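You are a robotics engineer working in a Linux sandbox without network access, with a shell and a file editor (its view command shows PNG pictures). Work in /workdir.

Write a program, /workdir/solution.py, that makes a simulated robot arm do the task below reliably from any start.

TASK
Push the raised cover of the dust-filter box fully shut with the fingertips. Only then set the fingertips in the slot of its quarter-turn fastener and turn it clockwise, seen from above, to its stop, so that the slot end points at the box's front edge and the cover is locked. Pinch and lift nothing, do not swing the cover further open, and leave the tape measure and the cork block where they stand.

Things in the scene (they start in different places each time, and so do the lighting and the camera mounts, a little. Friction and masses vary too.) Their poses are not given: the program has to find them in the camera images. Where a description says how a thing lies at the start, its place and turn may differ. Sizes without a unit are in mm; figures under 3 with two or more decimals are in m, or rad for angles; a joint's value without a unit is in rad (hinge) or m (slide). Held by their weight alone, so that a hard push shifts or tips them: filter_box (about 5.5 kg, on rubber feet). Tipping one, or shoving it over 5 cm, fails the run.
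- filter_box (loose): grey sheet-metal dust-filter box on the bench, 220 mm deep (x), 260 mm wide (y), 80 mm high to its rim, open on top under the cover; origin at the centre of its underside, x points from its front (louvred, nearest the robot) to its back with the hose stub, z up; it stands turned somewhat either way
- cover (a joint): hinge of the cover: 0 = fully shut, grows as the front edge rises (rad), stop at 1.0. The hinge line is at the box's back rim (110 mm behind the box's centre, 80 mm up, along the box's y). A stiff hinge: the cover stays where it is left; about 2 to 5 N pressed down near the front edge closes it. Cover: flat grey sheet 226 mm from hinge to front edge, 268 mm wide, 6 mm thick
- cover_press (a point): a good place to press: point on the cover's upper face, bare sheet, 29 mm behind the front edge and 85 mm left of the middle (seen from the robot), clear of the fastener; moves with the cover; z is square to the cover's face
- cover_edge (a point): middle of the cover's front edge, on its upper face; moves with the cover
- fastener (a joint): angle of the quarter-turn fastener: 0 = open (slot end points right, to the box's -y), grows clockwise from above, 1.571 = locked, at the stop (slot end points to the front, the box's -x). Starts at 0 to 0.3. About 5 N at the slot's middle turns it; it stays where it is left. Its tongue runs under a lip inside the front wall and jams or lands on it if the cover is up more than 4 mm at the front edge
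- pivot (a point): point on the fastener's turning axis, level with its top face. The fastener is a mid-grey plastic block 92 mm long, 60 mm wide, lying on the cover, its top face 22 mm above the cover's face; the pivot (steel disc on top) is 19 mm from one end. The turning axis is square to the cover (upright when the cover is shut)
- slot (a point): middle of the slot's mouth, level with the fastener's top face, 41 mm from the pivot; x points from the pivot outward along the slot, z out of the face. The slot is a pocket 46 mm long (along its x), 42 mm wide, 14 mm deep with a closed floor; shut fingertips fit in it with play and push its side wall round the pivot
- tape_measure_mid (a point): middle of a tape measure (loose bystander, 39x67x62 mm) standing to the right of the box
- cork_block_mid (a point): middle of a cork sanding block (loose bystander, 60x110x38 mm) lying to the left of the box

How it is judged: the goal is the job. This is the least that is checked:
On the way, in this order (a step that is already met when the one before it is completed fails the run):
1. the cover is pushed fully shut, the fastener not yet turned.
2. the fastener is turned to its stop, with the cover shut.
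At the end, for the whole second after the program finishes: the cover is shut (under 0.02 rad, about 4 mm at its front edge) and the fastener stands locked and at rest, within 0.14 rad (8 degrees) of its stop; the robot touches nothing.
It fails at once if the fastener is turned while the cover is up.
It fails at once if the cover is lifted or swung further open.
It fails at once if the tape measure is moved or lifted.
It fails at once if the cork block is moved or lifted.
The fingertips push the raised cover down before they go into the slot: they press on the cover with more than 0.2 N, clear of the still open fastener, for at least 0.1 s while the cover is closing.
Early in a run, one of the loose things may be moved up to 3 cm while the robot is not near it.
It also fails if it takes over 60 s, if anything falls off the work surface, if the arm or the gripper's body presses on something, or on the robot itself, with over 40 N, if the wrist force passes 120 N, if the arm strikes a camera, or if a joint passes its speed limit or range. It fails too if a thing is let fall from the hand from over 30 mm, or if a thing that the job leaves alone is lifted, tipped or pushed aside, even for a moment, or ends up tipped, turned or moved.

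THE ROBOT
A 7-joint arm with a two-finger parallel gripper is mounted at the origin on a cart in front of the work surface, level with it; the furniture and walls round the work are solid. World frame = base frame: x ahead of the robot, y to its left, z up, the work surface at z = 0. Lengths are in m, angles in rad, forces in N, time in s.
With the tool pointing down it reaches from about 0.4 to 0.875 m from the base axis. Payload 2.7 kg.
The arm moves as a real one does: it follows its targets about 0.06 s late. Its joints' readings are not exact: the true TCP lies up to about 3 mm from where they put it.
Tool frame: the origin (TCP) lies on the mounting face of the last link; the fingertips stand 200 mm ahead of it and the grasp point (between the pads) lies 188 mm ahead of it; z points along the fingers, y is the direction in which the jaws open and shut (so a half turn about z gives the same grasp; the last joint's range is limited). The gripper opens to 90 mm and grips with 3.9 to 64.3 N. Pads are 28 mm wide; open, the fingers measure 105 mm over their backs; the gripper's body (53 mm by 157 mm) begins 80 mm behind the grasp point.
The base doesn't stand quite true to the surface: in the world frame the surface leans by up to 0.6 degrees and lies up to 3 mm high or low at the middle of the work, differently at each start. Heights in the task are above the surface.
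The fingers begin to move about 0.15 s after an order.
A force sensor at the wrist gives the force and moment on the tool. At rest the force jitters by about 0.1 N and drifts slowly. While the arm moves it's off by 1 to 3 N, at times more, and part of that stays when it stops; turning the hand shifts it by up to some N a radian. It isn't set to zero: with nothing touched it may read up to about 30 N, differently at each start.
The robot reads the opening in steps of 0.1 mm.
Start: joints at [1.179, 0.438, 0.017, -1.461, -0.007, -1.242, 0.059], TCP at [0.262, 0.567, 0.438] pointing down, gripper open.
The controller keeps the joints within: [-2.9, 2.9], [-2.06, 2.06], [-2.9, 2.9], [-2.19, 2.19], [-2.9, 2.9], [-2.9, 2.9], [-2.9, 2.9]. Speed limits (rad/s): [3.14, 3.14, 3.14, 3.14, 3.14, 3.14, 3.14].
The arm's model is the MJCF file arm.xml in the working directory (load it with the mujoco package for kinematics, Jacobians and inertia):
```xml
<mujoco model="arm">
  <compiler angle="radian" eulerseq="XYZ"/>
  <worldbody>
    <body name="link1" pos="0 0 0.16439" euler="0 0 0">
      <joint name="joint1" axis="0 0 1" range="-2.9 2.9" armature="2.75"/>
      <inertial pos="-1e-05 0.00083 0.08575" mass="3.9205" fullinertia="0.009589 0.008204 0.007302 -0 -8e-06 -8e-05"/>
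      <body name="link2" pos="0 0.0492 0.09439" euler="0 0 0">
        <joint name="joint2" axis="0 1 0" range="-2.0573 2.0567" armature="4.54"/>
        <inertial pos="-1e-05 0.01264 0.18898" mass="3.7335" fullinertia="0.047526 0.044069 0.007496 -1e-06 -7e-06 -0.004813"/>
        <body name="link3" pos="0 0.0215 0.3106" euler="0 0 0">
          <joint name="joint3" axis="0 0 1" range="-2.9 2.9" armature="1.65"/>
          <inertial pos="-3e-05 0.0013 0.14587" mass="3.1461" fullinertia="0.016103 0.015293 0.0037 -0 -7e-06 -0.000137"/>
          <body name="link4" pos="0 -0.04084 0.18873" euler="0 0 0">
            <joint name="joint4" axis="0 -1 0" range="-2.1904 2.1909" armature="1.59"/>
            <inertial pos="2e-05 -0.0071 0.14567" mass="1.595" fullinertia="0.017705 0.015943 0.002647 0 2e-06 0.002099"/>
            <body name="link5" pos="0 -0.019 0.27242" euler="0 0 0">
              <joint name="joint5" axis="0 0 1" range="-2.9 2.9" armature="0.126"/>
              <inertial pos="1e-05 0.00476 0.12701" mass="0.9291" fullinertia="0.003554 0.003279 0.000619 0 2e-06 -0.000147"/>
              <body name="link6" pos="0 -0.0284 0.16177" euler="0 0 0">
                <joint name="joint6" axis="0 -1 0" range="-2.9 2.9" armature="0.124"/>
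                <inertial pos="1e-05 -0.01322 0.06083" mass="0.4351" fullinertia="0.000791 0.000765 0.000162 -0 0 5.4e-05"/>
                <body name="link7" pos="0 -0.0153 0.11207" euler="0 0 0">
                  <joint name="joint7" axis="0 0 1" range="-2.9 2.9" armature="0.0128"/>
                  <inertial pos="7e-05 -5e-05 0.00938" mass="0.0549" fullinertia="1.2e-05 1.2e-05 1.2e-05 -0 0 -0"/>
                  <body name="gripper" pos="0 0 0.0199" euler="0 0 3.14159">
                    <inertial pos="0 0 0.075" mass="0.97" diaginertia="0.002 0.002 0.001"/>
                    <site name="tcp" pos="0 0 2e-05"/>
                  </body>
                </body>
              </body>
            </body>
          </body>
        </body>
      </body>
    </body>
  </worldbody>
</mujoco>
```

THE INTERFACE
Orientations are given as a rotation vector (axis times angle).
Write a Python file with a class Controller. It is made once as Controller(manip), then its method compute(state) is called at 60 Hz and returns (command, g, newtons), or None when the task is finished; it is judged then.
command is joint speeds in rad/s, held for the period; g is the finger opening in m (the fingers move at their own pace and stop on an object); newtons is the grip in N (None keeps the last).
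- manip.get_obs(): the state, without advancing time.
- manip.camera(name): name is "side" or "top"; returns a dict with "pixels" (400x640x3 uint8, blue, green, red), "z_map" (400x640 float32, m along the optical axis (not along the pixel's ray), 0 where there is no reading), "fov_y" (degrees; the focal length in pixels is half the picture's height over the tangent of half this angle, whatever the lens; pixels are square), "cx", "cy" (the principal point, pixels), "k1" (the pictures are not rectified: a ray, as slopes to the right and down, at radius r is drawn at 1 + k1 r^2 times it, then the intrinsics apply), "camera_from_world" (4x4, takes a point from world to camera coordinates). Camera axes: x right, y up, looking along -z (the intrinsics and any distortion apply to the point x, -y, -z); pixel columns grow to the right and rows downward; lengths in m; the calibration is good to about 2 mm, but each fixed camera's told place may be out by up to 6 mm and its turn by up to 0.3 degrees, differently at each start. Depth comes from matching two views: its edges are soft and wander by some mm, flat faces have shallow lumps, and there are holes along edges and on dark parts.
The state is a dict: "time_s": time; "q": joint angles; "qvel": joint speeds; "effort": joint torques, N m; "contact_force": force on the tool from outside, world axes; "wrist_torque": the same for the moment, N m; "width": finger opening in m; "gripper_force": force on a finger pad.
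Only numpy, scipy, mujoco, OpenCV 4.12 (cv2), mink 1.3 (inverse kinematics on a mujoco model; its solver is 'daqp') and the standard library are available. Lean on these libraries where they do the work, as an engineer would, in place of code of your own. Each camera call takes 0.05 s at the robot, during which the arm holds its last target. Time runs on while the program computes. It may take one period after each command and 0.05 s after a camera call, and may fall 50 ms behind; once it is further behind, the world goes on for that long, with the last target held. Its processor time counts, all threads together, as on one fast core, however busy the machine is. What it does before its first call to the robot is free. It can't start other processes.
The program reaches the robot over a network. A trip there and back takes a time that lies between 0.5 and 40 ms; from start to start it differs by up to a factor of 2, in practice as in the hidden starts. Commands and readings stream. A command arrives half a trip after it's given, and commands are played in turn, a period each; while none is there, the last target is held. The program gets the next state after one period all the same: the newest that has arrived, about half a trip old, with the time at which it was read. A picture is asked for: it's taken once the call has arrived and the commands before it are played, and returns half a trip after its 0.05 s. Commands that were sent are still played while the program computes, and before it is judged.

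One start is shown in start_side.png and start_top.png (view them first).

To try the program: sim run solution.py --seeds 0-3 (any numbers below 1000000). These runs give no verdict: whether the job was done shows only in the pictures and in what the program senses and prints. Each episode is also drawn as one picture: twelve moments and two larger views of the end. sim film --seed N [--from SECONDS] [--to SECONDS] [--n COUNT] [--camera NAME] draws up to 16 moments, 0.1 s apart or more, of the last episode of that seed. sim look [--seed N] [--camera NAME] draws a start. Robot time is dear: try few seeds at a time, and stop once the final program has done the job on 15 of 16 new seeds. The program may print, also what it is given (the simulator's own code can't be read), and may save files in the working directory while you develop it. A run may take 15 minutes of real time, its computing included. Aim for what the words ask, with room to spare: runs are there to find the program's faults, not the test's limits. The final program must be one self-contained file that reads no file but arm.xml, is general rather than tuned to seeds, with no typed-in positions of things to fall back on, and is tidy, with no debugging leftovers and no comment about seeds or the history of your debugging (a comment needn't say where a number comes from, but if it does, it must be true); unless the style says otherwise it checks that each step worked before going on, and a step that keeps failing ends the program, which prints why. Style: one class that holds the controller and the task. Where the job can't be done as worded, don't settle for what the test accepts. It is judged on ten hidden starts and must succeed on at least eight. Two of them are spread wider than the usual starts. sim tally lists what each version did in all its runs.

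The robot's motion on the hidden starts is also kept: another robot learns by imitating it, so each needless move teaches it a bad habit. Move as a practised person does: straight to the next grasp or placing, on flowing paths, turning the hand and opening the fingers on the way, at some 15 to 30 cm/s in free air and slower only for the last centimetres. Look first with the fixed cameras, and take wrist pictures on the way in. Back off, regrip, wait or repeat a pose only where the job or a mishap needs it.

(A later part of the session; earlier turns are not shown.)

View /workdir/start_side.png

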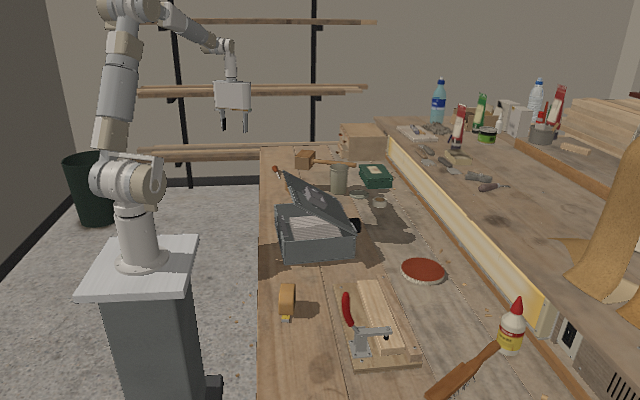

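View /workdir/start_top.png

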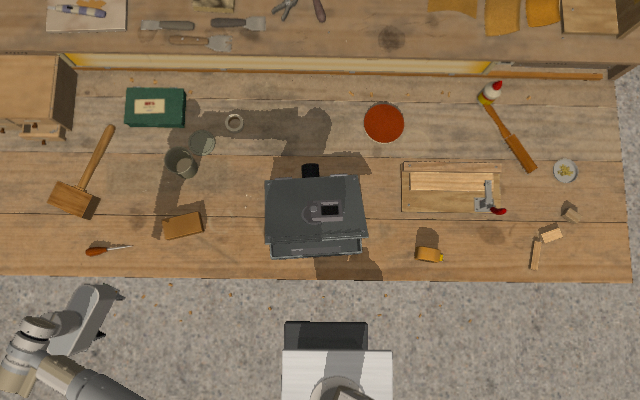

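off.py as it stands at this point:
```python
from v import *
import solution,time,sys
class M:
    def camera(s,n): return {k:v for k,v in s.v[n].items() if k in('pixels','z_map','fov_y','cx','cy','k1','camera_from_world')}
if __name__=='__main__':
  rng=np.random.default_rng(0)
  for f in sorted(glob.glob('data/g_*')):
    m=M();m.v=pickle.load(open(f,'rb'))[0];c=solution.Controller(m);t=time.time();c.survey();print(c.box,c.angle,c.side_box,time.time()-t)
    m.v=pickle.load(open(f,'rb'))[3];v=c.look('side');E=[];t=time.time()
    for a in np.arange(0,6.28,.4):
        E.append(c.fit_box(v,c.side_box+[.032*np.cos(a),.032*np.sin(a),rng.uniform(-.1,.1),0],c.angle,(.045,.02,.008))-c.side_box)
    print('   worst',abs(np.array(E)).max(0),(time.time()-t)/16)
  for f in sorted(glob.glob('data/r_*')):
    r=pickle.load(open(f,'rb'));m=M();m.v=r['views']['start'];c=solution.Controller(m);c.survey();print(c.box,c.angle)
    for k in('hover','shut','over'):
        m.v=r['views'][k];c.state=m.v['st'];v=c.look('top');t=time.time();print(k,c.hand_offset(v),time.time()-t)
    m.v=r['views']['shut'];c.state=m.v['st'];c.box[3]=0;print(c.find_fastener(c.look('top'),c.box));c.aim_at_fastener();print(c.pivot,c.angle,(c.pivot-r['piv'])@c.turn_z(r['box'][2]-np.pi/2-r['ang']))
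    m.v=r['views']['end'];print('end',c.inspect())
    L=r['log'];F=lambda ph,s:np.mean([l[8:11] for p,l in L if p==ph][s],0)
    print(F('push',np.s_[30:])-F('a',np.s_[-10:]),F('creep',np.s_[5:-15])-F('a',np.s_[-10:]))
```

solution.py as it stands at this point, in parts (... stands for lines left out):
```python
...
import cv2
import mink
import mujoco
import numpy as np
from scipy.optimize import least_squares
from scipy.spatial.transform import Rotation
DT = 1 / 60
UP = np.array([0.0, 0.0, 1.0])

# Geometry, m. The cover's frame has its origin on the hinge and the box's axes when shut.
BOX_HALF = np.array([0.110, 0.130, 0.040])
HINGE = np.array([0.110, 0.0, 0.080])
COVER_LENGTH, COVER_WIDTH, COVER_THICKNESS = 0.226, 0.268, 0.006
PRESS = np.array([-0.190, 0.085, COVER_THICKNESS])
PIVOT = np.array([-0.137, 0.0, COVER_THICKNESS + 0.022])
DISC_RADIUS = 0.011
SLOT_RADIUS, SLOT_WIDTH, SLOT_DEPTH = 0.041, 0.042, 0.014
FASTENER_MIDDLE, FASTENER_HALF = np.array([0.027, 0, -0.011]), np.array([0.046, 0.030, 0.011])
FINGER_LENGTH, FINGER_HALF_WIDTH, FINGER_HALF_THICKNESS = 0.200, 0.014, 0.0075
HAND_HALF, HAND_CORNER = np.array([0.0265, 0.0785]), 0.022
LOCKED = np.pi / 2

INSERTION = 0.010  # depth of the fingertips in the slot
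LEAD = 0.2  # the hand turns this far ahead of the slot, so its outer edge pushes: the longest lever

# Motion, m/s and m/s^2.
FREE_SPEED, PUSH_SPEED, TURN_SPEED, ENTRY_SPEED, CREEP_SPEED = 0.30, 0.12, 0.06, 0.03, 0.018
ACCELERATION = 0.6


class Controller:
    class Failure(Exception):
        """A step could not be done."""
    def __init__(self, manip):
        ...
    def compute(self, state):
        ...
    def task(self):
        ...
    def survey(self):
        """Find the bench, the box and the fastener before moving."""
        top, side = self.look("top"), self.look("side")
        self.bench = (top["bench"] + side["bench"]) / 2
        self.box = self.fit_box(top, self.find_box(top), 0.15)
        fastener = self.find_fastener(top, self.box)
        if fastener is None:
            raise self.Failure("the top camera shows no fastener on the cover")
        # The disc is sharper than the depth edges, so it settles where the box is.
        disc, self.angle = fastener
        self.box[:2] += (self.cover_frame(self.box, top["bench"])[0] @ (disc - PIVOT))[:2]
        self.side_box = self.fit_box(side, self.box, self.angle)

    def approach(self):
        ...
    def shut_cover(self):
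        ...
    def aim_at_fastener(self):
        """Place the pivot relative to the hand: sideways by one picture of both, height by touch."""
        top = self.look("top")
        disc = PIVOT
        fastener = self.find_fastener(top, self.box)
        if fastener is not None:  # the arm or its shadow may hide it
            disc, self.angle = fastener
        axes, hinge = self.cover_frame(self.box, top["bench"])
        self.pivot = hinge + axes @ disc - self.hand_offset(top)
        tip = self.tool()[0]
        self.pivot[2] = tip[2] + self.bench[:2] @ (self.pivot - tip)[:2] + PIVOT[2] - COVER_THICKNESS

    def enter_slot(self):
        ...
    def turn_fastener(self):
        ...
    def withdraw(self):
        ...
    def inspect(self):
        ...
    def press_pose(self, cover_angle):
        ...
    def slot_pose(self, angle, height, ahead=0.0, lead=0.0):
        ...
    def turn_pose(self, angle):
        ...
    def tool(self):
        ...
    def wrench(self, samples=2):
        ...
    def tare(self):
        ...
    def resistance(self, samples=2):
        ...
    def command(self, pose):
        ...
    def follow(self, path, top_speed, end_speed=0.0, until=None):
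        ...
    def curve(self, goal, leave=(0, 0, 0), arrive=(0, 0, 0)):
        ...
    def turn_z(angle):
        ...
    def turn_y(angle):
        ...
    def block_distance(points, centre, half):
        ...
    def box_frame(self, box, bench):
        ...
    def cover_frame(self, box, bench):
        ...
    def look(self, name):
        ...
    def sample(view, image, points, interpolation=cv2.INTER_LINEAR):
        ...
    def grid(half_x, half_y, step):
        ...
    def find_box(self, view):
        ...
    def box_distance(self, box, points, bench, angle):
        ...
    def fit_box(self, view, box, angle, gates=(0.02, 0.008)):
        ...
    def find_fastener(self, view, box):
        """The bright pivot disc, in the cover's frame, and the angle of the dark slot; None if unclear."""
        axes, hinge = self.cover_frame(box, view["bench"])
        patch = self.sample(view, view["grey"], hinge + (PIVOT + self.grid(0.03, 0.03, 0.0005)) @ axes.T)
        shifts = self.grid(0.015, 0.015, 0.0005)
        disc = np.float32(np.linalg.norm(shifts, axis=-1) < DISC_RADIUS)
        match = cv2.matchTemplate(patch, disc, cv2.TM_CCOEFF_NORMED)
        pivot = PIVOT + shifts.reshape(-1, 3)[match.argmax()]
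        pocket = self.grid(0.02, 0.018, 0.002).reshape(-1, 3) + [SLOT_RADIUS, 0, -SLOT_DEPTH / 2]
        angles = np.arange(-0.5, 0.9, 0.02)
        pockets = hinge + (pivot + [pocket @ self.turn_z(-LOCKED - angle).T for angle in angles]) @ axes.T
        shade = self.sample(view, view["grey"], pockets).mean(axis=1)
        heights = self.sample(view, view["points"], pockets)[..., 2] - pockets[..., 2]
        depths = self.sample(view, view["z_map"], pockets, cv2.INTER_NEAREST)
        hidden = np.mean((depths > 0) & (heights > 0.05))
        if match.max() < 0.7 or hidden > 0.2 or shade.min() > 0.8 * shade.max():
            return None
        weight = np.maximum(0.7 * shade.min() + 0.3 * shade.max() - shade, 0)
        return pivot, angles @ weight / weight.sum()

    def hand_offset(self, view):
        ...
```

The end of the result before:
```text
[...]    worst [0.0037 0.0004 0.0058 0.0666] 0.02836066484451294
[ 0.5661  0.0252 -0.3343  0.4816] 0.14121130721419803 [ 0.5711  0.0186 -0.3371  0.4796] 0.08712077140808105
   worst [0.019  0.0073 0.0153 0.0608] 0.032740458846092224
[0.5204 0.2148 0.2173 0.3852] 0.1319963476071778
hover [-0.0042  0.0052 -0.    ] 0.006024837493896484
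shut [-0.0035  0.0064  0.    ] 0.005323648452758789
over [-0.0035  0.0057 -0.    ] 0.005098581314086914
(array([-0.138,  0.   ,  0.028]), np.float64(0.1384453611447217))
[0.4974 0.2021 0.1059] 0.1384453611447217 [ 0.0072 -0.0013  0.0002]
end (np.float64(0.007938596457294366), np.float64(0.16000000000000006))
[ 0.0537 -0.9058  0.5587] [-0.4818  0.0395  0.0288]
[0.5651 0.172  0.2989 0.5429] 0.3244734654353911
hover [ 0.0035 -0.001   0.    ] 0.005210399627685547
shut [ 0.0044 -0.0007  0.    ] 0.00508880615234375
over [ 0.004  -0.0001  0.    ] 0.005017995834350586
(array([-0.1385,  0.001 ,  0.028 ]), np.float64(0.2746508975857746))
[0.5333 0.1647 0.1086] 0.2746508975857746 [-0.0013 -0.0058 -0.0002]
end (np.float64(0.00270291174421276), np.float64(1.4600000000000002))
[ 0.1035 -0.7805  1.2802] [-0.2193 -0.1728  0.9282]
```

```bash
cd /workdir; cat > q2.py <<'E'
from off import *
o=[]
for f in sorted(glob.glob('data/r_*')):
    r=pickle.load(open(f,'rb'));L=r['log'];z=np.mean([l[8:14] for p,l in L if p=='a'][-6:],0)
    A=np.array([l for p,l in L if p in('push','creep')])
    for i in range(0,len(A)-6,6): print(A[i,0].round(2),(A[i,7]*1000).round(1),(A[i:i+6,8:14].mean(0)-z).round(2))
    m=M();m.v=r['views']['start'];c=solution.Controller(m);c.survey();m.v=r['views']['shut'];c.box[3]=0;v=c.look('top');d,a=c.find_fastener(v,c.box)
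    ax,h=c.cover_frame(c.box,v['bench']);g=c.grid(.08,.05,.0002)@c.turn_z(-np.pi/2-a).T
    im=c.sample(v,v['pixels'],h+(d+g)@ax.T,2).transpose(1,0,2)[::-1].copy();im=cv2.convertScaleAbs(im,alpha=1.6)
    cv2.circle(im,(400,250),55,(0,0,255));cv2.rectangle(im,(490,145),(720,355),(0,0,255));cv2.rectangle(im,(305,100),(765,400),(0,0,255));o.append(im)
cv2.imwrite('a.png',np.hstack(o))
E
python q2.py
```

View /workdir/a.png

```text
2.16 198.5 [ 0.2   0.1  -0.06 -0.01  0.01  0.  ]
2.26 197.3 [ 0.47  0.32  1.    0.   -0.01  0.  ]
2.36 190.9 [-0.06 -0.13  0.52  0.01 -0.01  0.01]
2.46 180.9 [-0.21  0.3  -0.05 -0.01 -0.01  0.01]
2.56 171.5 [ 0.15  0.56  0.04 -0.   -0.01  0.  ]
2.66 162.9 [-0.07 -0.71  1.21 -0.   -0.02  0.  ]
2.76 154.9 [ 0.19 -1.02  1.8  -0.18 -0.1   0.01]
2.86 146.9 [-0.05 -0.96  0.92 -0.2  -0.09  0.01]
2.96 138.4 [-0.54 -1.34  0.68 -0.19 -0.07  0.01]
3.06 129.6 [-0.04 -1.37  0.49 -0.19 -0.04  0.01]
3.16 120.8 [ 0.42 -1.04 -0.04 -0.17  0.02  0.  ]
3.26 111.9 [-0.48 -0.27  0.13 -0.13  0.07  0.  ]
3.36 103.0 [-0.31 -0.69  0.5  -0.07  0.05  0.01]
3.46 95.2 [-0.22  0.06 -0.31  0.03 -0.02 -0.  ]
3.56 92.7 [-0.19 -0.19  0.   -0.06  0.09 -0.01]
3.66 92.3 [-0.33 -0.22  0.14 -0.07  0.1  -0.  ]
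3.76 91.5 [-0.48  0.1   0.11 -0.04  0.12 -0.01]
3.86 90.2 [-0.98  0.09  0.1  -0.    0.12 -0.  ]
3.96 89.0 [-1.13  0.27  0.25  0.01  0.12 -0.  ]
4.06 87.7 [-0.65  0.32  0.39  0.02  0.13  0.  ]
4.16 86.5 [-0.65 -0.01  0.37  0.03  0.12 -0.  ]
4.26 85.3 [-1.41  0.07  4.35  0.03  0.32 -0.  ]
2.38 226.9 [ 0.1  -0.21  0.04 -0.02  0.01 -0.  ]
2.48 226.0 [-0.12 -0.34  0.92 -0.01 -0.02  0.  ]
2.58 220.0 [ 0.45 -0.38  0.46 -0.   -0.02  0.  ]
2.68 209.9 [ 0.79  0.42 -0.72 -0.01 -0.02  0.01]
2.78 200.7 [ 0.69 -0.19  0.01 -0.01 -0.01  0.  ]
2.88 192.5 [ 0.96 -0.53  0.48 -0.01 -0.01  0.  ]
2.98 184.3 [ 0.29 -1.45  2.46 -0.15 -0.   -0.  ]
3.08 176.7 [ 0.61 -0.71  1.77 -0.24 -0.01  0.01]
3.18 169.3 [ 0.78 -1.83  1.76 -0.25 -0.08  0.01]
3.28 162.4 [ 0.75 -1.91  1.66 -0.22  0.01  0.01]
3.38 154.2 [-0.67 -1.07  2.09 -0.13  0.11  0.  ]
3.48 145.3 [ 0.15 -0.55  0.79 -0.09  0.14 -0.  ]
3.58 136.3 [-0.7  -0.67  0.53 -0.07  0.14 -0.  ]
3.68 127.3 [-0.65 -0.94  1.49 -0.06  0.15 -0.  ]
3.78 118.3 [ 0.16 -0.79  1.51 -0.06  0.15 -0.  ]
3.88 109.4 [-0.1   0.19  0.37  0.    0.12 -0.  ]
3.98 101.6 [-0.05  0.58  0.56  0.08  0.04 -0.01]
4.08 99.1 [-0.08 -0.53  1.06 -0.05  0.1  -0.  ]
4.18 98.8 [ 0.09 -0.54  1.31 -0.06  0.09 -0.  ]
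4.28 97.9 [-0.19 -0.26  0.84 -0.03  0.12 -0.  ]
4.38 96.7 [-0.39 -0.01  0.77 -0.01  0.12  0.  ]
4.47 95.4 [-0.01  0.11  0.8  -0.    0.12 -0.  ]
4.58 94.2 [-0.09 -0.26  0.96 -0.    0.12 -0.  ]
4.68 92.9 [-0.4  -0.43  1.13  0.01  0.13 -0.  ]
4.78 91.7 [-0.43 -0.37  0.91  0.02  0.14 -0.  ]
4.88 90.5 [-0.21 -0.18  1.05  0.02  0.15 -0.  ]
4.97 89.3 [-0.32 -0.35  0.78  0.02  0.15  0.  ]
5.08 88.1 [-1.26 -0.34  3.12  0.01  0.27  0.  ]
```

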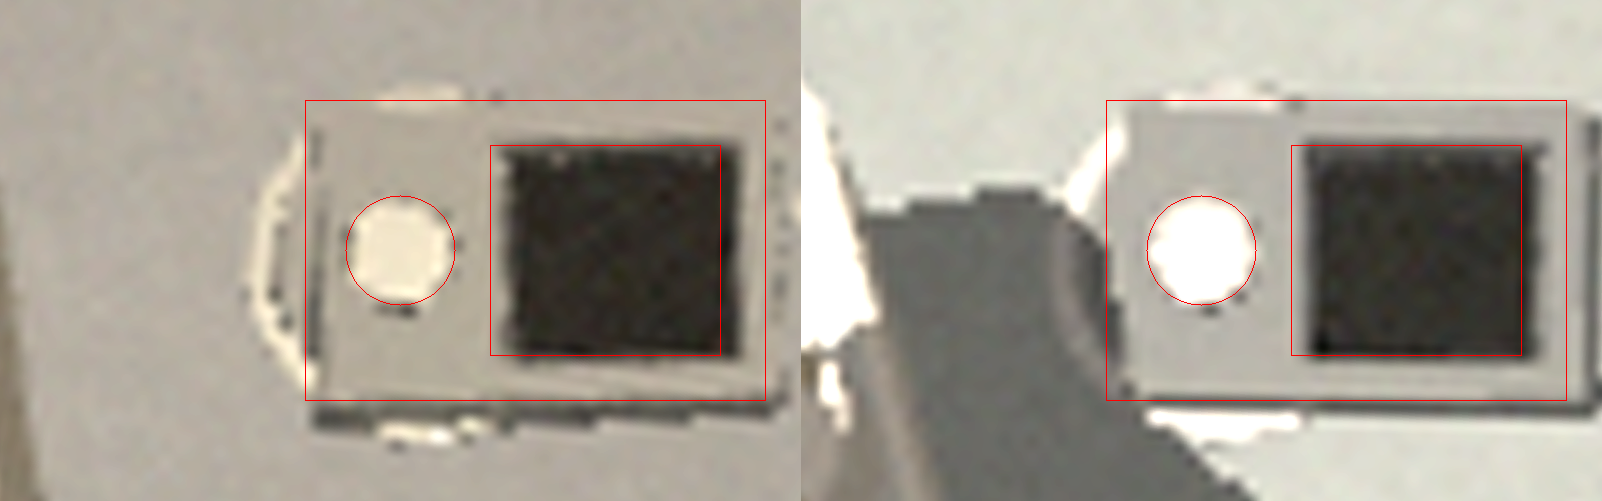

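```bash
cd /workdir; python - <<'E'
s=open('solution.py').read()
s=s.replace("DISC_RADIUS = 0.011\n","DISC_RADIUS, DISC_SETBACK = 0.011, 0.003  # the disc's middle lies off the axis, away from the slot\n")
s=s.replace("[-0.137, 0.0,","[-0.138, 0.0,")
s=s.replace("0.30, 0.12, 0.06","0.30, 0.10, 0.06")
s=s.replace('''"""The bright pivot disc, in the cover's frame, and the angle of the dark slot; None if unclear."""''','''"""The pivot, in the cover's frame, and the angle, from bright disc and dark slot, or None."""''')
s=s.replace("        pivot = PIVOT + shifts.reshape(-1, 3)[match.argmax()]\n        pocket = self.grid(0.02, 0.018, 0.002).reshape(-1, 3) + [SLOT_RADIUS, 0, -SLOT_DEPTH / 2]\n","        disc = PIVOT + shifts.reshape(-1, 3)[match.argmax()]\n        pocket = self.grid(0.02, 0.018, 0.002).reshape(-1, 3)\n        pocket += [DISC_SETBACK + SLOT_RADIUS, 0, -SLOT_DEPTH / 2]\n")
s=s.replace("hinge + (pivot + [pocket","hinge + (disc + [pocket")
s=s.replace('''        disc = np.float32(np.linalg.norm(shifts, axis=-1) < DISC_RADIUS)
        match = cv2.matchTemplate(patch, disc,''','''        template = np.float32(np.linalg.norm(shifts, axis=-1) < DISC_RADIUS)
        match = cv2.matchTemplate(patch, template,''')
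s=s.replace("        return pivot, angles @ weight / weight.sum()\n","        angle = angles @ weight / weight.sum()\n        return disc + DISC_SETBACK * self.turn_z(-LOCKED - angle)[:, 0], angle\n")
s=s.replace("        disc, self.angle = fastener\n        self.box","        pivot, self.angle = fastener\n        self.box").replace("(disc - PIVOT))","(pivot - PIVOT))").replace("        disc = PIVOT\n","        pivot = PIVOT\n").replace("            disc, self.angle = fastener","            pivot, self.angle = fastener").replace("axes @ disc -","axes @ pivot -")
open('solution.py','w').write(s)
E
cat > devtail.py <<'E'

import pickle,time
np.set_printoptions(precision=4,suppress=True)
Base=Controller
class Controller(Base):
    def __init__(s,m):
        super().__init__(m);s.rec=dict(log=[],views={});s.ph='a'
    def look(s,n):
        v=super().look(n);s.rec['views'].setdefault(s.ph,dict(st=s.state))[n]={a:b for a,b in v.items() if a not in('points','in_reach','grey')};return v
    def compute(s,st):
        r=super().compute(st)
        s.rec['log'].append((s.ph,np.r_[st['time_s'],s.pose,s.tool()[0],s.wrenches[-1],st['q'],s.resistance() if s.pivot is not None else 0]))
        if r is None:
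            s.rec.update(box=s.box,piv=s.pivot);pickle.dump(s.rec,open('/workdir/data/s_%d.pkl'%(time.time()*1000),'wb'))
        return r
    def survey(s): s.ph='start';super().survey();print('box',s.box,round(s.angle,2),'side',s.side_box-s.box)
    def approach(s):
        s.ph='hover';b=s.box.copy();yield from super().approach();print('moved',s.box-b)
    def shut_cover(s):
        s.ph='push';yield from super().shut_cover();print('gap',round(s.tool()[0][2]-s.press_pose(0)[2],4));s.ph='shut'
    def hand_offset(s,v): o=super().hand_offset(v);print('hand',o,'fast',s.find_fastener(v,s.box));return o
    def pause(s):
        s.speed=0
        for _ in range(14): yield s.command(s.pose)
    def enter_slot(s):
        s.ph='enter';p=s.pivot.copy();yield from super().enter_slot();print('shift',s.pivot-p)
        if PROBE:
          c=s.pose.copy();R=s.turn_z(s.box[2]-LOCKED-s.angle);o=[];s.ph='probe'
          for d in (R[:,0],-R[:,0],-R[:,1]):
            yield from s.pause();s.tare()
            yield from s.follow(s.curve(c+np.r_[d*.03,0]),.01,0,lambda:-s.wrench()[:3]@d>1.5)
            o.append((s.tool()[0]-s.slot_pose(s.angle,0)[:3])@R*1000)
            yield from s.follow(s.curve(c),.04)
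          print('PROBE radial',round((o[0][0]+o[1][0])/2,1),'play',round(o[0][0]-o[1][0],1),'tang',round(o[2][1]+13.5,1));yield from s.pause()
    def turn_fastener(s):
        s.ph='turn';r=yield from super().turn_fastener();print('stop',r,round(s.box[2]-s.pose[3]-LEAD,3),round(s.resistance(),2));s.ph='out';return r
E
(cat solution.py; echo PROBE=1; cat devtail.py) > dev.py; sim run dev.py --seeds 1-4
```

```text
seed 1: ran (14.47 s)
  peaks (forces smoothed over 0.04 s; joint_speed as a share of its limit): {'wrist_N': 17.28, 'joint_speed': 0.49}
  printed:
    box [0.5218 0.2118 0.2176 0.3849] 0.14 side [ 0.0078 -0.0121 -0.0078  0.0091]
    moved [0. 0. 0. 0.]
    gap -0.0008
    hand [-0.0023  0.0056  0.    ] fast (array([-0.1394,  0.    ,  0.028 ]), np.float64(0.13499312623708762))
    shift [0. 0. 0.]
    PROBE radial 2.0 play 18.9 tang 1.1
    stop True 1.664 0.62
    Locked: cover seen at 0.001 rad, fastener at 1.48 rad.
seed 2: ran (15.56 s)
  peaks (forces smoothed over 0.04 s; joint_speed as a share of its limit): {'wrist_N': 14.55, 'joint_speed': 0.49}
  printed:
    box [ 0.6058  0.0389 -0.2629  0.48  ] 0.26 side [-0.0009  0.004  -0.0009  0.    ]
    moved [0. 0. 0. 0.]
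    gap -0.007
    hand [0.0032 0.0002 0.    ] fast (array([-0.1388, -0.0004,  0.028 ]), np.float64(0.2632003453049615))
    shift [0. 0. 0.]
    PROBE radial 2.2 play 18.7 tang 1.2
    stop True 1.678 0.58
    Locked: cover seen at 0.002 rad, fastener at 1.52 rad.
seed 3: ran (15.16 s)
  peaks (forces smoothed over 0.04 s; joint_speed as a share of its limit): {'wrist_N': 19.31, 'joint_speed': 0.49}
  printed:
    box [0.5774 0.034  0.2464 0.3266] 0.15 side [ 0.0038  0.0049 -0.0009 -0.0034]
    moved [0. 0. 0. 0.]
    gap -0.0012
    hand [ 0.0002 -0.0051 -0.    ] fast (array([-0.1379,  0.001 ,  0.028 ]), np.float64(0.14780276364260075))
    shift [0. 0. 0.]
    PROBE radial 1.7 play 18.9 tang -0.3
    stop True 1.671 0.67
    Locked: cover seen at 0.002 rad, fastener at 1.52 rad.
seed 4: ran (15.61 s)
  peaks (forces smoothed over 0.04 s; joint_speed as a share of its limit): {'wrist_N': 16.78, 'joint_speed': 0.49}
  printed:
    box [ 0.5658  0.0221 -0.3318  0.4796] 0.15 side [ 0.0054 -0.0037 -0.0049 -0.0003]
    moved [0. 0. 0. 0.]
    gap -0.0003
    hand [-0.0051  0.0007 -0.    ] fast (array([-0.1389,  0.0005,  0.028 ]), np.float64(0.12530834938706956))
    shift [0. 0. 0.]
    PROBE radial 1.0 play 19.0 tang 0.9
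    stop True 1.777 0.66
    Locked: cover seen at 0.000 rad, fastener at 1.60 rad.
seed 1 drawn, picture: /workdir/pics/film_12_1.png
seed 2 drawn, picture: /workdir/pics/film_12_2.png
seed 3 drawn, picture: /workdir/pics/film_12_3.png
seed 4 drawn, picture: /workdir/pics/film_12_4.png
4 run
```

```bash
cd /workdir; cat > q3.py <<'E'
from off import *
import sys
o=[]
for f in sorted(glob.glob('data/s_*'))[-int(sys.argv[1]):]:
    r=pickle.load(open(f,'rb'));L=r['log'];print(r['box'])
    A=np.array([l for p,l in L if p in('turn','out')]);z=A[0,8:14];c=solution.Controller(None)
    for l in A[::5]:
        a=r['box'][2]-l[4]-.2;R=c.turn_z(r['box'][2]-np.pi/2-a)
        print(l[0].round(2),a.round(2),((l[5:8]-l[1:4])@R*1000).round(1),((l[8:11]-z[:3])@R).round(1),(l[13]-z[5]).round(2),l[-1].round(2))
    m=M();m.v=r['views']['start'];c=solution.Controller(m);c.survey();m.v=r['views']['out'];v=c.look('side');b=c.fit_box(v,np.r_[c.side_box[:3],0],1.57)
    ax,h=c.cover_frame(b,v['bench']);g=c.grid(.12,.12,.0005)[::-1,::-1]
    im=cv2.convertScaleAbs(c.sample(v,v['pixels'],h+(solution.PIVOT+g)@ax.T,2),alpha=1.6);cv2.rectangle(im,(180,202),(300,386),(0,0,255));o.append(im)
cv2.imwrite('a.png',np.hstack(o))
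E
python q3.py 4
```

View /workdir/a.png

View /workdir/pics/film_12_4.png

```text
[0.5774 0.034  0.2464 0.    ]
11.37 -0.05 [1.1 0.5 1. ] [0. 0. 0.] 0.0 0.0
11.45 0.04 [1.2 3.9 1. ] [-0.2 -0.8 -0.1] 0.0 -0.01
11.53 0.14 [0.9 8.3 0.6] [-0.8  0.2  0.6] 0.01 0.03
11.62 0.21 [ 1.   7.6 -1.1] [-0.1  1.  -0.6] -0.01 0.01
11.7 0.33 [ 1.7  7.3 -1.8] [ 0.3  3.5 -0.9] 0.04 0.11
11.78 0.45 [ 2.1  9.3 -1.5] [ 1.   3.2 -4.2] 0.04 0.2
11.87 0.56 [ 2.1  9.3 -1.6] [-0.3  5.8 -3.8] 0.05 0.27
11.95 0.68 [ 2.   9.2 -1.6] [-0.1  4.6 -2.4] 0.06 0.28
12.03 0.8 [ 1.7  9.2 -1.5] [ 1.9  4.8 -1.9] 0.06 0.28
12.12 0.92 [ 1.3  9.  -1.5] [1.4 3.9 0.7] 0.07 0.24
12.2 1.03 [ 1.   8.8 -1.5] [3.2 3.9 0.3] 0.07 0.24
12.28 1.15 [ 0.8  8.6 -1.6] [3.  2.7 1.7] 0.06 0.2
12.37 1.27 [ 0.6  8.4 -1.6] [ 2.3  3.5 -0.5] 0.07 0.23
12.45 1.39 [ 0.4  8.  -1.6] [ 1.1  4.7 -0.4] 0.07 0.25
12.53 1.44 [-0.2  5.2 -1.6] [2.1 4.8 1.5] 0.06 0.27
12.62 1.47 [-0.6  3.9 -1.6] [1.1 3.9 0.3] 0.07 0.23
12.7 1.51 [-0.6  4.  -1.6] [1.5 3.  0.7] 0.09 0.22
12.78 1.54 [-0.6  4.1 -1.6] [1.9 3.6 1.2] 0.08 0.24
12.87 1.58 [-0.6  4.2 -1.7] [1.8 3.7 0.9] 0.08 0.25
12.95 1.61 [-0.6  4.3 -1.7] [-0.1  3.8  1.2] 0.07 0.21
13.03 1.65 [-0.5  4.6 -1.6] [1.4 7.6 1.7] 0.12 0.38
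13.12 1.67 [-0.4  5.  -1.6] [ 6.  12.5  1.4] 0.22 0.73
13.2 1.67 [-0.9  1.8 -3. ] [ 5.5 13.2  2.7] 0.23 0.8
13.28 1.67 [-1.6 -0.2 -8.4] [ 2.8  5.1 -3.4] 0.07 0.38
13.37 1.67 [ -0.4  -0.3 -15.1] [-0.8  1.5  0.8] 0.02 0.08
13.45 1.67 [  2.1  -0.7 -19.7] [-0.2  0.5 -0.5] 0.01 0.05
13.53 1.67 [  1.5  -0.5 -17.5] [ 1.7  1.2 -2.4] 0.02 0.08
13.62 1.67 [  0.2  -0.4 -11.5] [ 0.3  1.7 -1. ] 0.02 0.08
13.7 1.67 [-0.4 -0.4 -6. ] [0.7 0.3 0.5] 0.02 0.04
13.78 1.67 [-0.6 -0.7 -1.2] [0.4 1.  1.8] 0.02 0.06
[0.5218 0.2118 0.2176 0.    ]
10.7 -0.06 [-0.4  0.8  1. ] [0. 0. 0.] 0.0 -0.02
10.78 0.02 [-0.1  4.1  0.9] [-1.2  0.5 -0.5] 0.02 0.0
10.87 0.13 [-0.2  8.1  0.5] [-0.8 -1.1  0.1] -0.01 -0.05
10.95 0.2 [ 1.6  7.6 -1. ] [-0.9  0.8  1.3] -0.02 -0.01
11.03 0.31 [ 2.6  8.1 -1.4] [3.2 3.6 1.1] 0.04 0.19
11.12 0.43 [ 2.2  9.  -1.3] [ 2.2  4.3 -0.2] 0.04 0.19
11.2 0.55 [ 1.8  9.1 -1.2] [2.  2.9 0.8] 0.03 0.15
11.28 0.67 [ 1.4  9.  -1.2] [1.  3.  0.6] 0.02 0.17
11.37 0.79 [ 1.   8.8 -1.2] [1.3 3.9 1.9] 0.02 0.15
11.45 0.9 [ 0.7  8.5 -1.3] [3.  4.4 0.1] 0.02 0.19
11.53 1.02 [ 0.4  8.3 -1.3] [3.6 4.8 1.2] 0.02 0.22
11.62 1.14 [ 0.1  8.1 -1.3] [4.1 3.  1.2] 0.02 0.13
11.7 1.26 [-0.2  7.8 -1.3] [2.9 3.3 0.1] 0.02 0.17
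11.78 1.37 [-0.3  7.5 -1.3] [-1.4  4.2  1.1] 0.0 0.17
11.87 1.44 [-0.7  5.4 -1.2] [-2.1  4.3  2.4] -0.03 0.14
11.95 1.47 [-0.8  4.2 -1.2] [-5.9  6.5  1.5] -0.04 0.18
12.03 1.51 [-0.8  4.4 -1.1] [-5.8  6.6 -0.8] -0.04 0.2
12.12 1.54 [-0.7  4.7 -0.9] [-5.5  5.5 -3.3] -0.04 0.15
12.2 1.58 [-0.6  4.8 -0.8] [-3.7  4.9 -2.6] -0.03 0.15
12.28 1.61 [-0.5  4.9 -0.5] [-2.9  5.3 -4.2] -0.02 0.16
12.37 1.65 [-0.5  5.  -0.2] [-1.5  8.1 -5.1] 0.03 0.26
12.45 1.66 [-0.2  4.6 -0.5] [-2.3 13.8 -2.1] 0.08 0.65
12.53 1.66 [-0.8  1.3 -2.6] [-1.4 12.3 -2.5] 0.09 0.58
12.62 1.66 [-1.  -0.2 -9.2] [-1.9  2.1 -2. ] -0.01 0.11
12.7 1.66 [  1.5   0.3 -15.6] [1.4 0.4 0.5] -0.03 -0.01
12.78 1.66 [  1.8   0.3 -18.4] [ 1.2  0.8 -0.1] -0.04 0.02
12.87 1.66 [  1.   -0.1 -15. ] [-0.5  0.6 -0.6] -0.04 -0.03
12.95 1.66 [-0.  -0.5 -9.5] [-0.5 -0.4  1.8] -0.04 -0.06
13.03 1.66 [-0.4 -0.6 -4.6] [ 1.  -0.   1.4] -0.03 -0.02
[ 0.5658  0.0221 -0.3318  0.    ]
11.55 -0.07 [-0.9  0.6  0.9] [0. 0. 0.] 0.0 0.0
11.63 0.01 [-0.1  4.   0.9] [ 0.6  0.5 -0.8] 0.01 0.02
11.72 0.12 [0.1 8.7 0.7] [-1.7  0.7 -0. ] 0.01 0.04
11.8 0.19 [ 2.5  9.1 -0.7] [ 0.1  1.3 -0.3] -0.01 0.05
11.88 0.3 [ 3.4  9.1 -1.4] [ 2.5 -1.7  1.6] 0.01 -0.02
11.97 0.42 [ 3.4 10.5 -1.3] [2.  4.3 1.1] 0.07 0.26
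12.05 0.54 [ 3.3 11.1 -1.3] [ 3.4  4.3 -0.3] 0.07 0.28
12.13 0.66 [ 2.8 11.3 -1.3] [ 2.   3.8 -0.4] 0.07 0.25
12.22 0.78 [ 2.3 11.4 -1.3] [ 2.8  3.6 -0.4] 0.08 0.23
12.3 0.89 [ 1.9 11.5 -1.4] [ 4.1  3.4 -1. ] 0.09 0.23
12.38 1.01 [ 1.4 11.5 -1.5] [2.4 5.9 2.5] 0.07 0.32
12.47 1.13 [ 0.8 11.4 -1.5] [2.5 4.  1.1] 0.09 0.27
12.55 1.25 [ 0.7 11.4 -1.5] [ 0.   4.6 -0.7] 0.09 0.31
12.63 1.37 [ 1.  11.8 -1.4] [-4.   4.2 -1.5] 0.08 0.24
12.72 1.43 [ 0.7  9.9 -0.7] [ 0.7  3.1 -3.4] 0.09 0.22
12.8 1.47 [ 0.3  8.  -0.4] [ 0.8  3.7 -3.3] 0.11 0.25
12.88 1.5 [ 0.   8.1 -0.3] [ 1.6  3.  -1.7] 0.11 0.23
12.97 1.54 [-0.1  8.3 -0.2] [ 2.   3.3 -1.1] 0.13 0.27
13.05 1.57 [-0.3  8.4 -0.2] [ 2.4  3.2 -0.4] 0.12 0.25
13.13 1.61 [-0.5  8.5 -0.1] [ 1.8  3.5 -1.7] 0.13 0.27
13.22 1.64 [-0.8  8.4 -0.1] [ 2.2  2.6 -1.4] 0.13 0.23
13.3 1.68 [-1.   8.4 -0.1] [2.6 2.6 0.1] 0.13 0.23
13.38 1.71 [-1.2  8.4 -0.1] [ 3.4  2.6 -0.3] 0.13 0.25
13.47 1.75 [-1.4  8.5 -0.1] [2.2 5.3 0.3] 0.17 0.32
13.55 1.78 [-0.9  9.5 -0.3] [ 1.2 11.5  3.3] 0.23 0.66
13.63 1.78 [-1.3  6.8 -1.3] [ 3.5 11.2  4.9] 0.24 0.71
13.72 1.78 [-1.9  4.1 -6.1] [ 2.9 10.9  4. ] 0.25 0.7
13.8 1.78 [ -2.2   3.1 -13.5] [-1.7  3.4 -3.9] 0.11 0.29
13.88 1.78 [ -0.6   3.9 -19.6] [ 0.2 -0.  -2. ] 0.08 0.08
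13.97 1.78 [ -0.4   4.1 -19.2] [ 1.1 -0.5  0.6] 0.08 0.07
14.05 1.78 [ -1.3   3.2 -13.6] [ 0.6 -1.2  0.7] 0.08 0.03
14.13 1.78 [-1.9  2.7 -7.9] [-0.1 -2.2  0.7] 0.08 -0.01
14.22 1.78 [-2.1  2.5 -2.6] [-0.2 -0.2  0.5] 0.08 0.08
[ 0.6058  0.0389 -0.2629  0.    ]
11.84 0.07 [-1.   0.4  1. ] [0. 0. 0.] 0.0 0.01
11.92 0.15 [-0.8  3.7  0.9] [-0.2 -0.2  0.5] 0.0 0.01
12.01 0.25 [-0.7  8.   0.6] [0.4 0.2 1.1] -0.01 0.02
12.09 0.32 [ 1.3  8.1 -1. ] [ 0.1 -1.5 -0.3] -0.03 -0.05
12.18 0.44 [ 1.8  8.3 -1.7] [ 1.4  4.  -0.9] 0.07 0.15
12.26 0.56 [ 1.4  8.9 -1.6] [ 1.9  4.9 -0.6] 0.06 0.3
12.34 0.68 [ 1.1  8.8 -1.6] [2.1 3.7 1. ] 0.06 0.24
12.42 0.8 [ 0.7  8.6 -1.7] [2.  2.2 1.5] 0.07 0.19
12.51 0.91 [ 0.5  8.3 -1.7] [2.4 5.7 1.4] 0.08 0.33
12.59 1.03 [ 0.2  8.1 -1.7] [3.1 4.7 0.5] 0.07 0.27
12.68 1.15 [-0.1  7.9 -1.7] [2.4 3.8 2.6] 0.07 0.27
12.76 1.27 [-0.1  7.6 -1.7] [-2.2  4.9  3.1] 0.06 0.26
12.84 1.38 [-0.2  7.6 -1.5] [-5.9  3.1  0.4] 0.03 0.17
12.92 1.44 [-0.4  5.3 -0.7] [-1.8  4.6 -4.5] 0.04 0.21
13.01 1.47 [-0.6  4.2 -0.2] [-2.   4.3 -4.7] 0.04 0.23
13.09 1.51 [-0.5  4.3 -0.1] [-1.3  4.3 -3.6] 0.05 0.24
13.18 1.54 [-0.6  4.5 -0.1] [-0.9  4.9 -3. ] 0.06 0.25
13.26 1.58 [-0.6  4.5 -0.1] [-0.4  2.7 -2.6] 0.05 0.2
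13.34 1.61 [-0.7  4.6 -0.1] [-0.9  4.5 -3.6] 0.06 0.23
13.42 1.65 [-0.7  4.7 -0.1] [-0.7  4.9 -2.5] 0.07 0.27
13.51 1.68 [-0.3  5.3 -0.3] [-1.5 11.  -0.3] 0.14 0.58
13.59 1.68 [-0.7  2.7 -1.2] [ 0.9 11.2  0.2] 0.15 0.61
13.68 1.68 [-1.3 -0.  -6.1] [-0.7  8.8 -0.3] 0.14 0.54
13.76 1.68 [ -0.8  -0.6 -13.3] [-0.3  0.5 -1.7] 0.04 0.09
13.84 1.68 [  1.8   0.2 -18.6] [ 0.3  1.5 -1.4] 0.04 0.12
13.92 1.68 [  1.8   0.1 -17.5] [ 1.  -0.8  0.9] 0.03 0.02
14.01 1.68 [  0.7  -0.6 -12. ] [1.  1.7 0.9] 0.04 0.1
14.09 1.68 [ 0.1 -1.  -6.7] [-1.1 -0.2  0.7] 0.04 0.04
14.18 1.68 [-0.1 -1.1 -2. ] [-0.1 -0.2  0.8] 0.05 0.04
```

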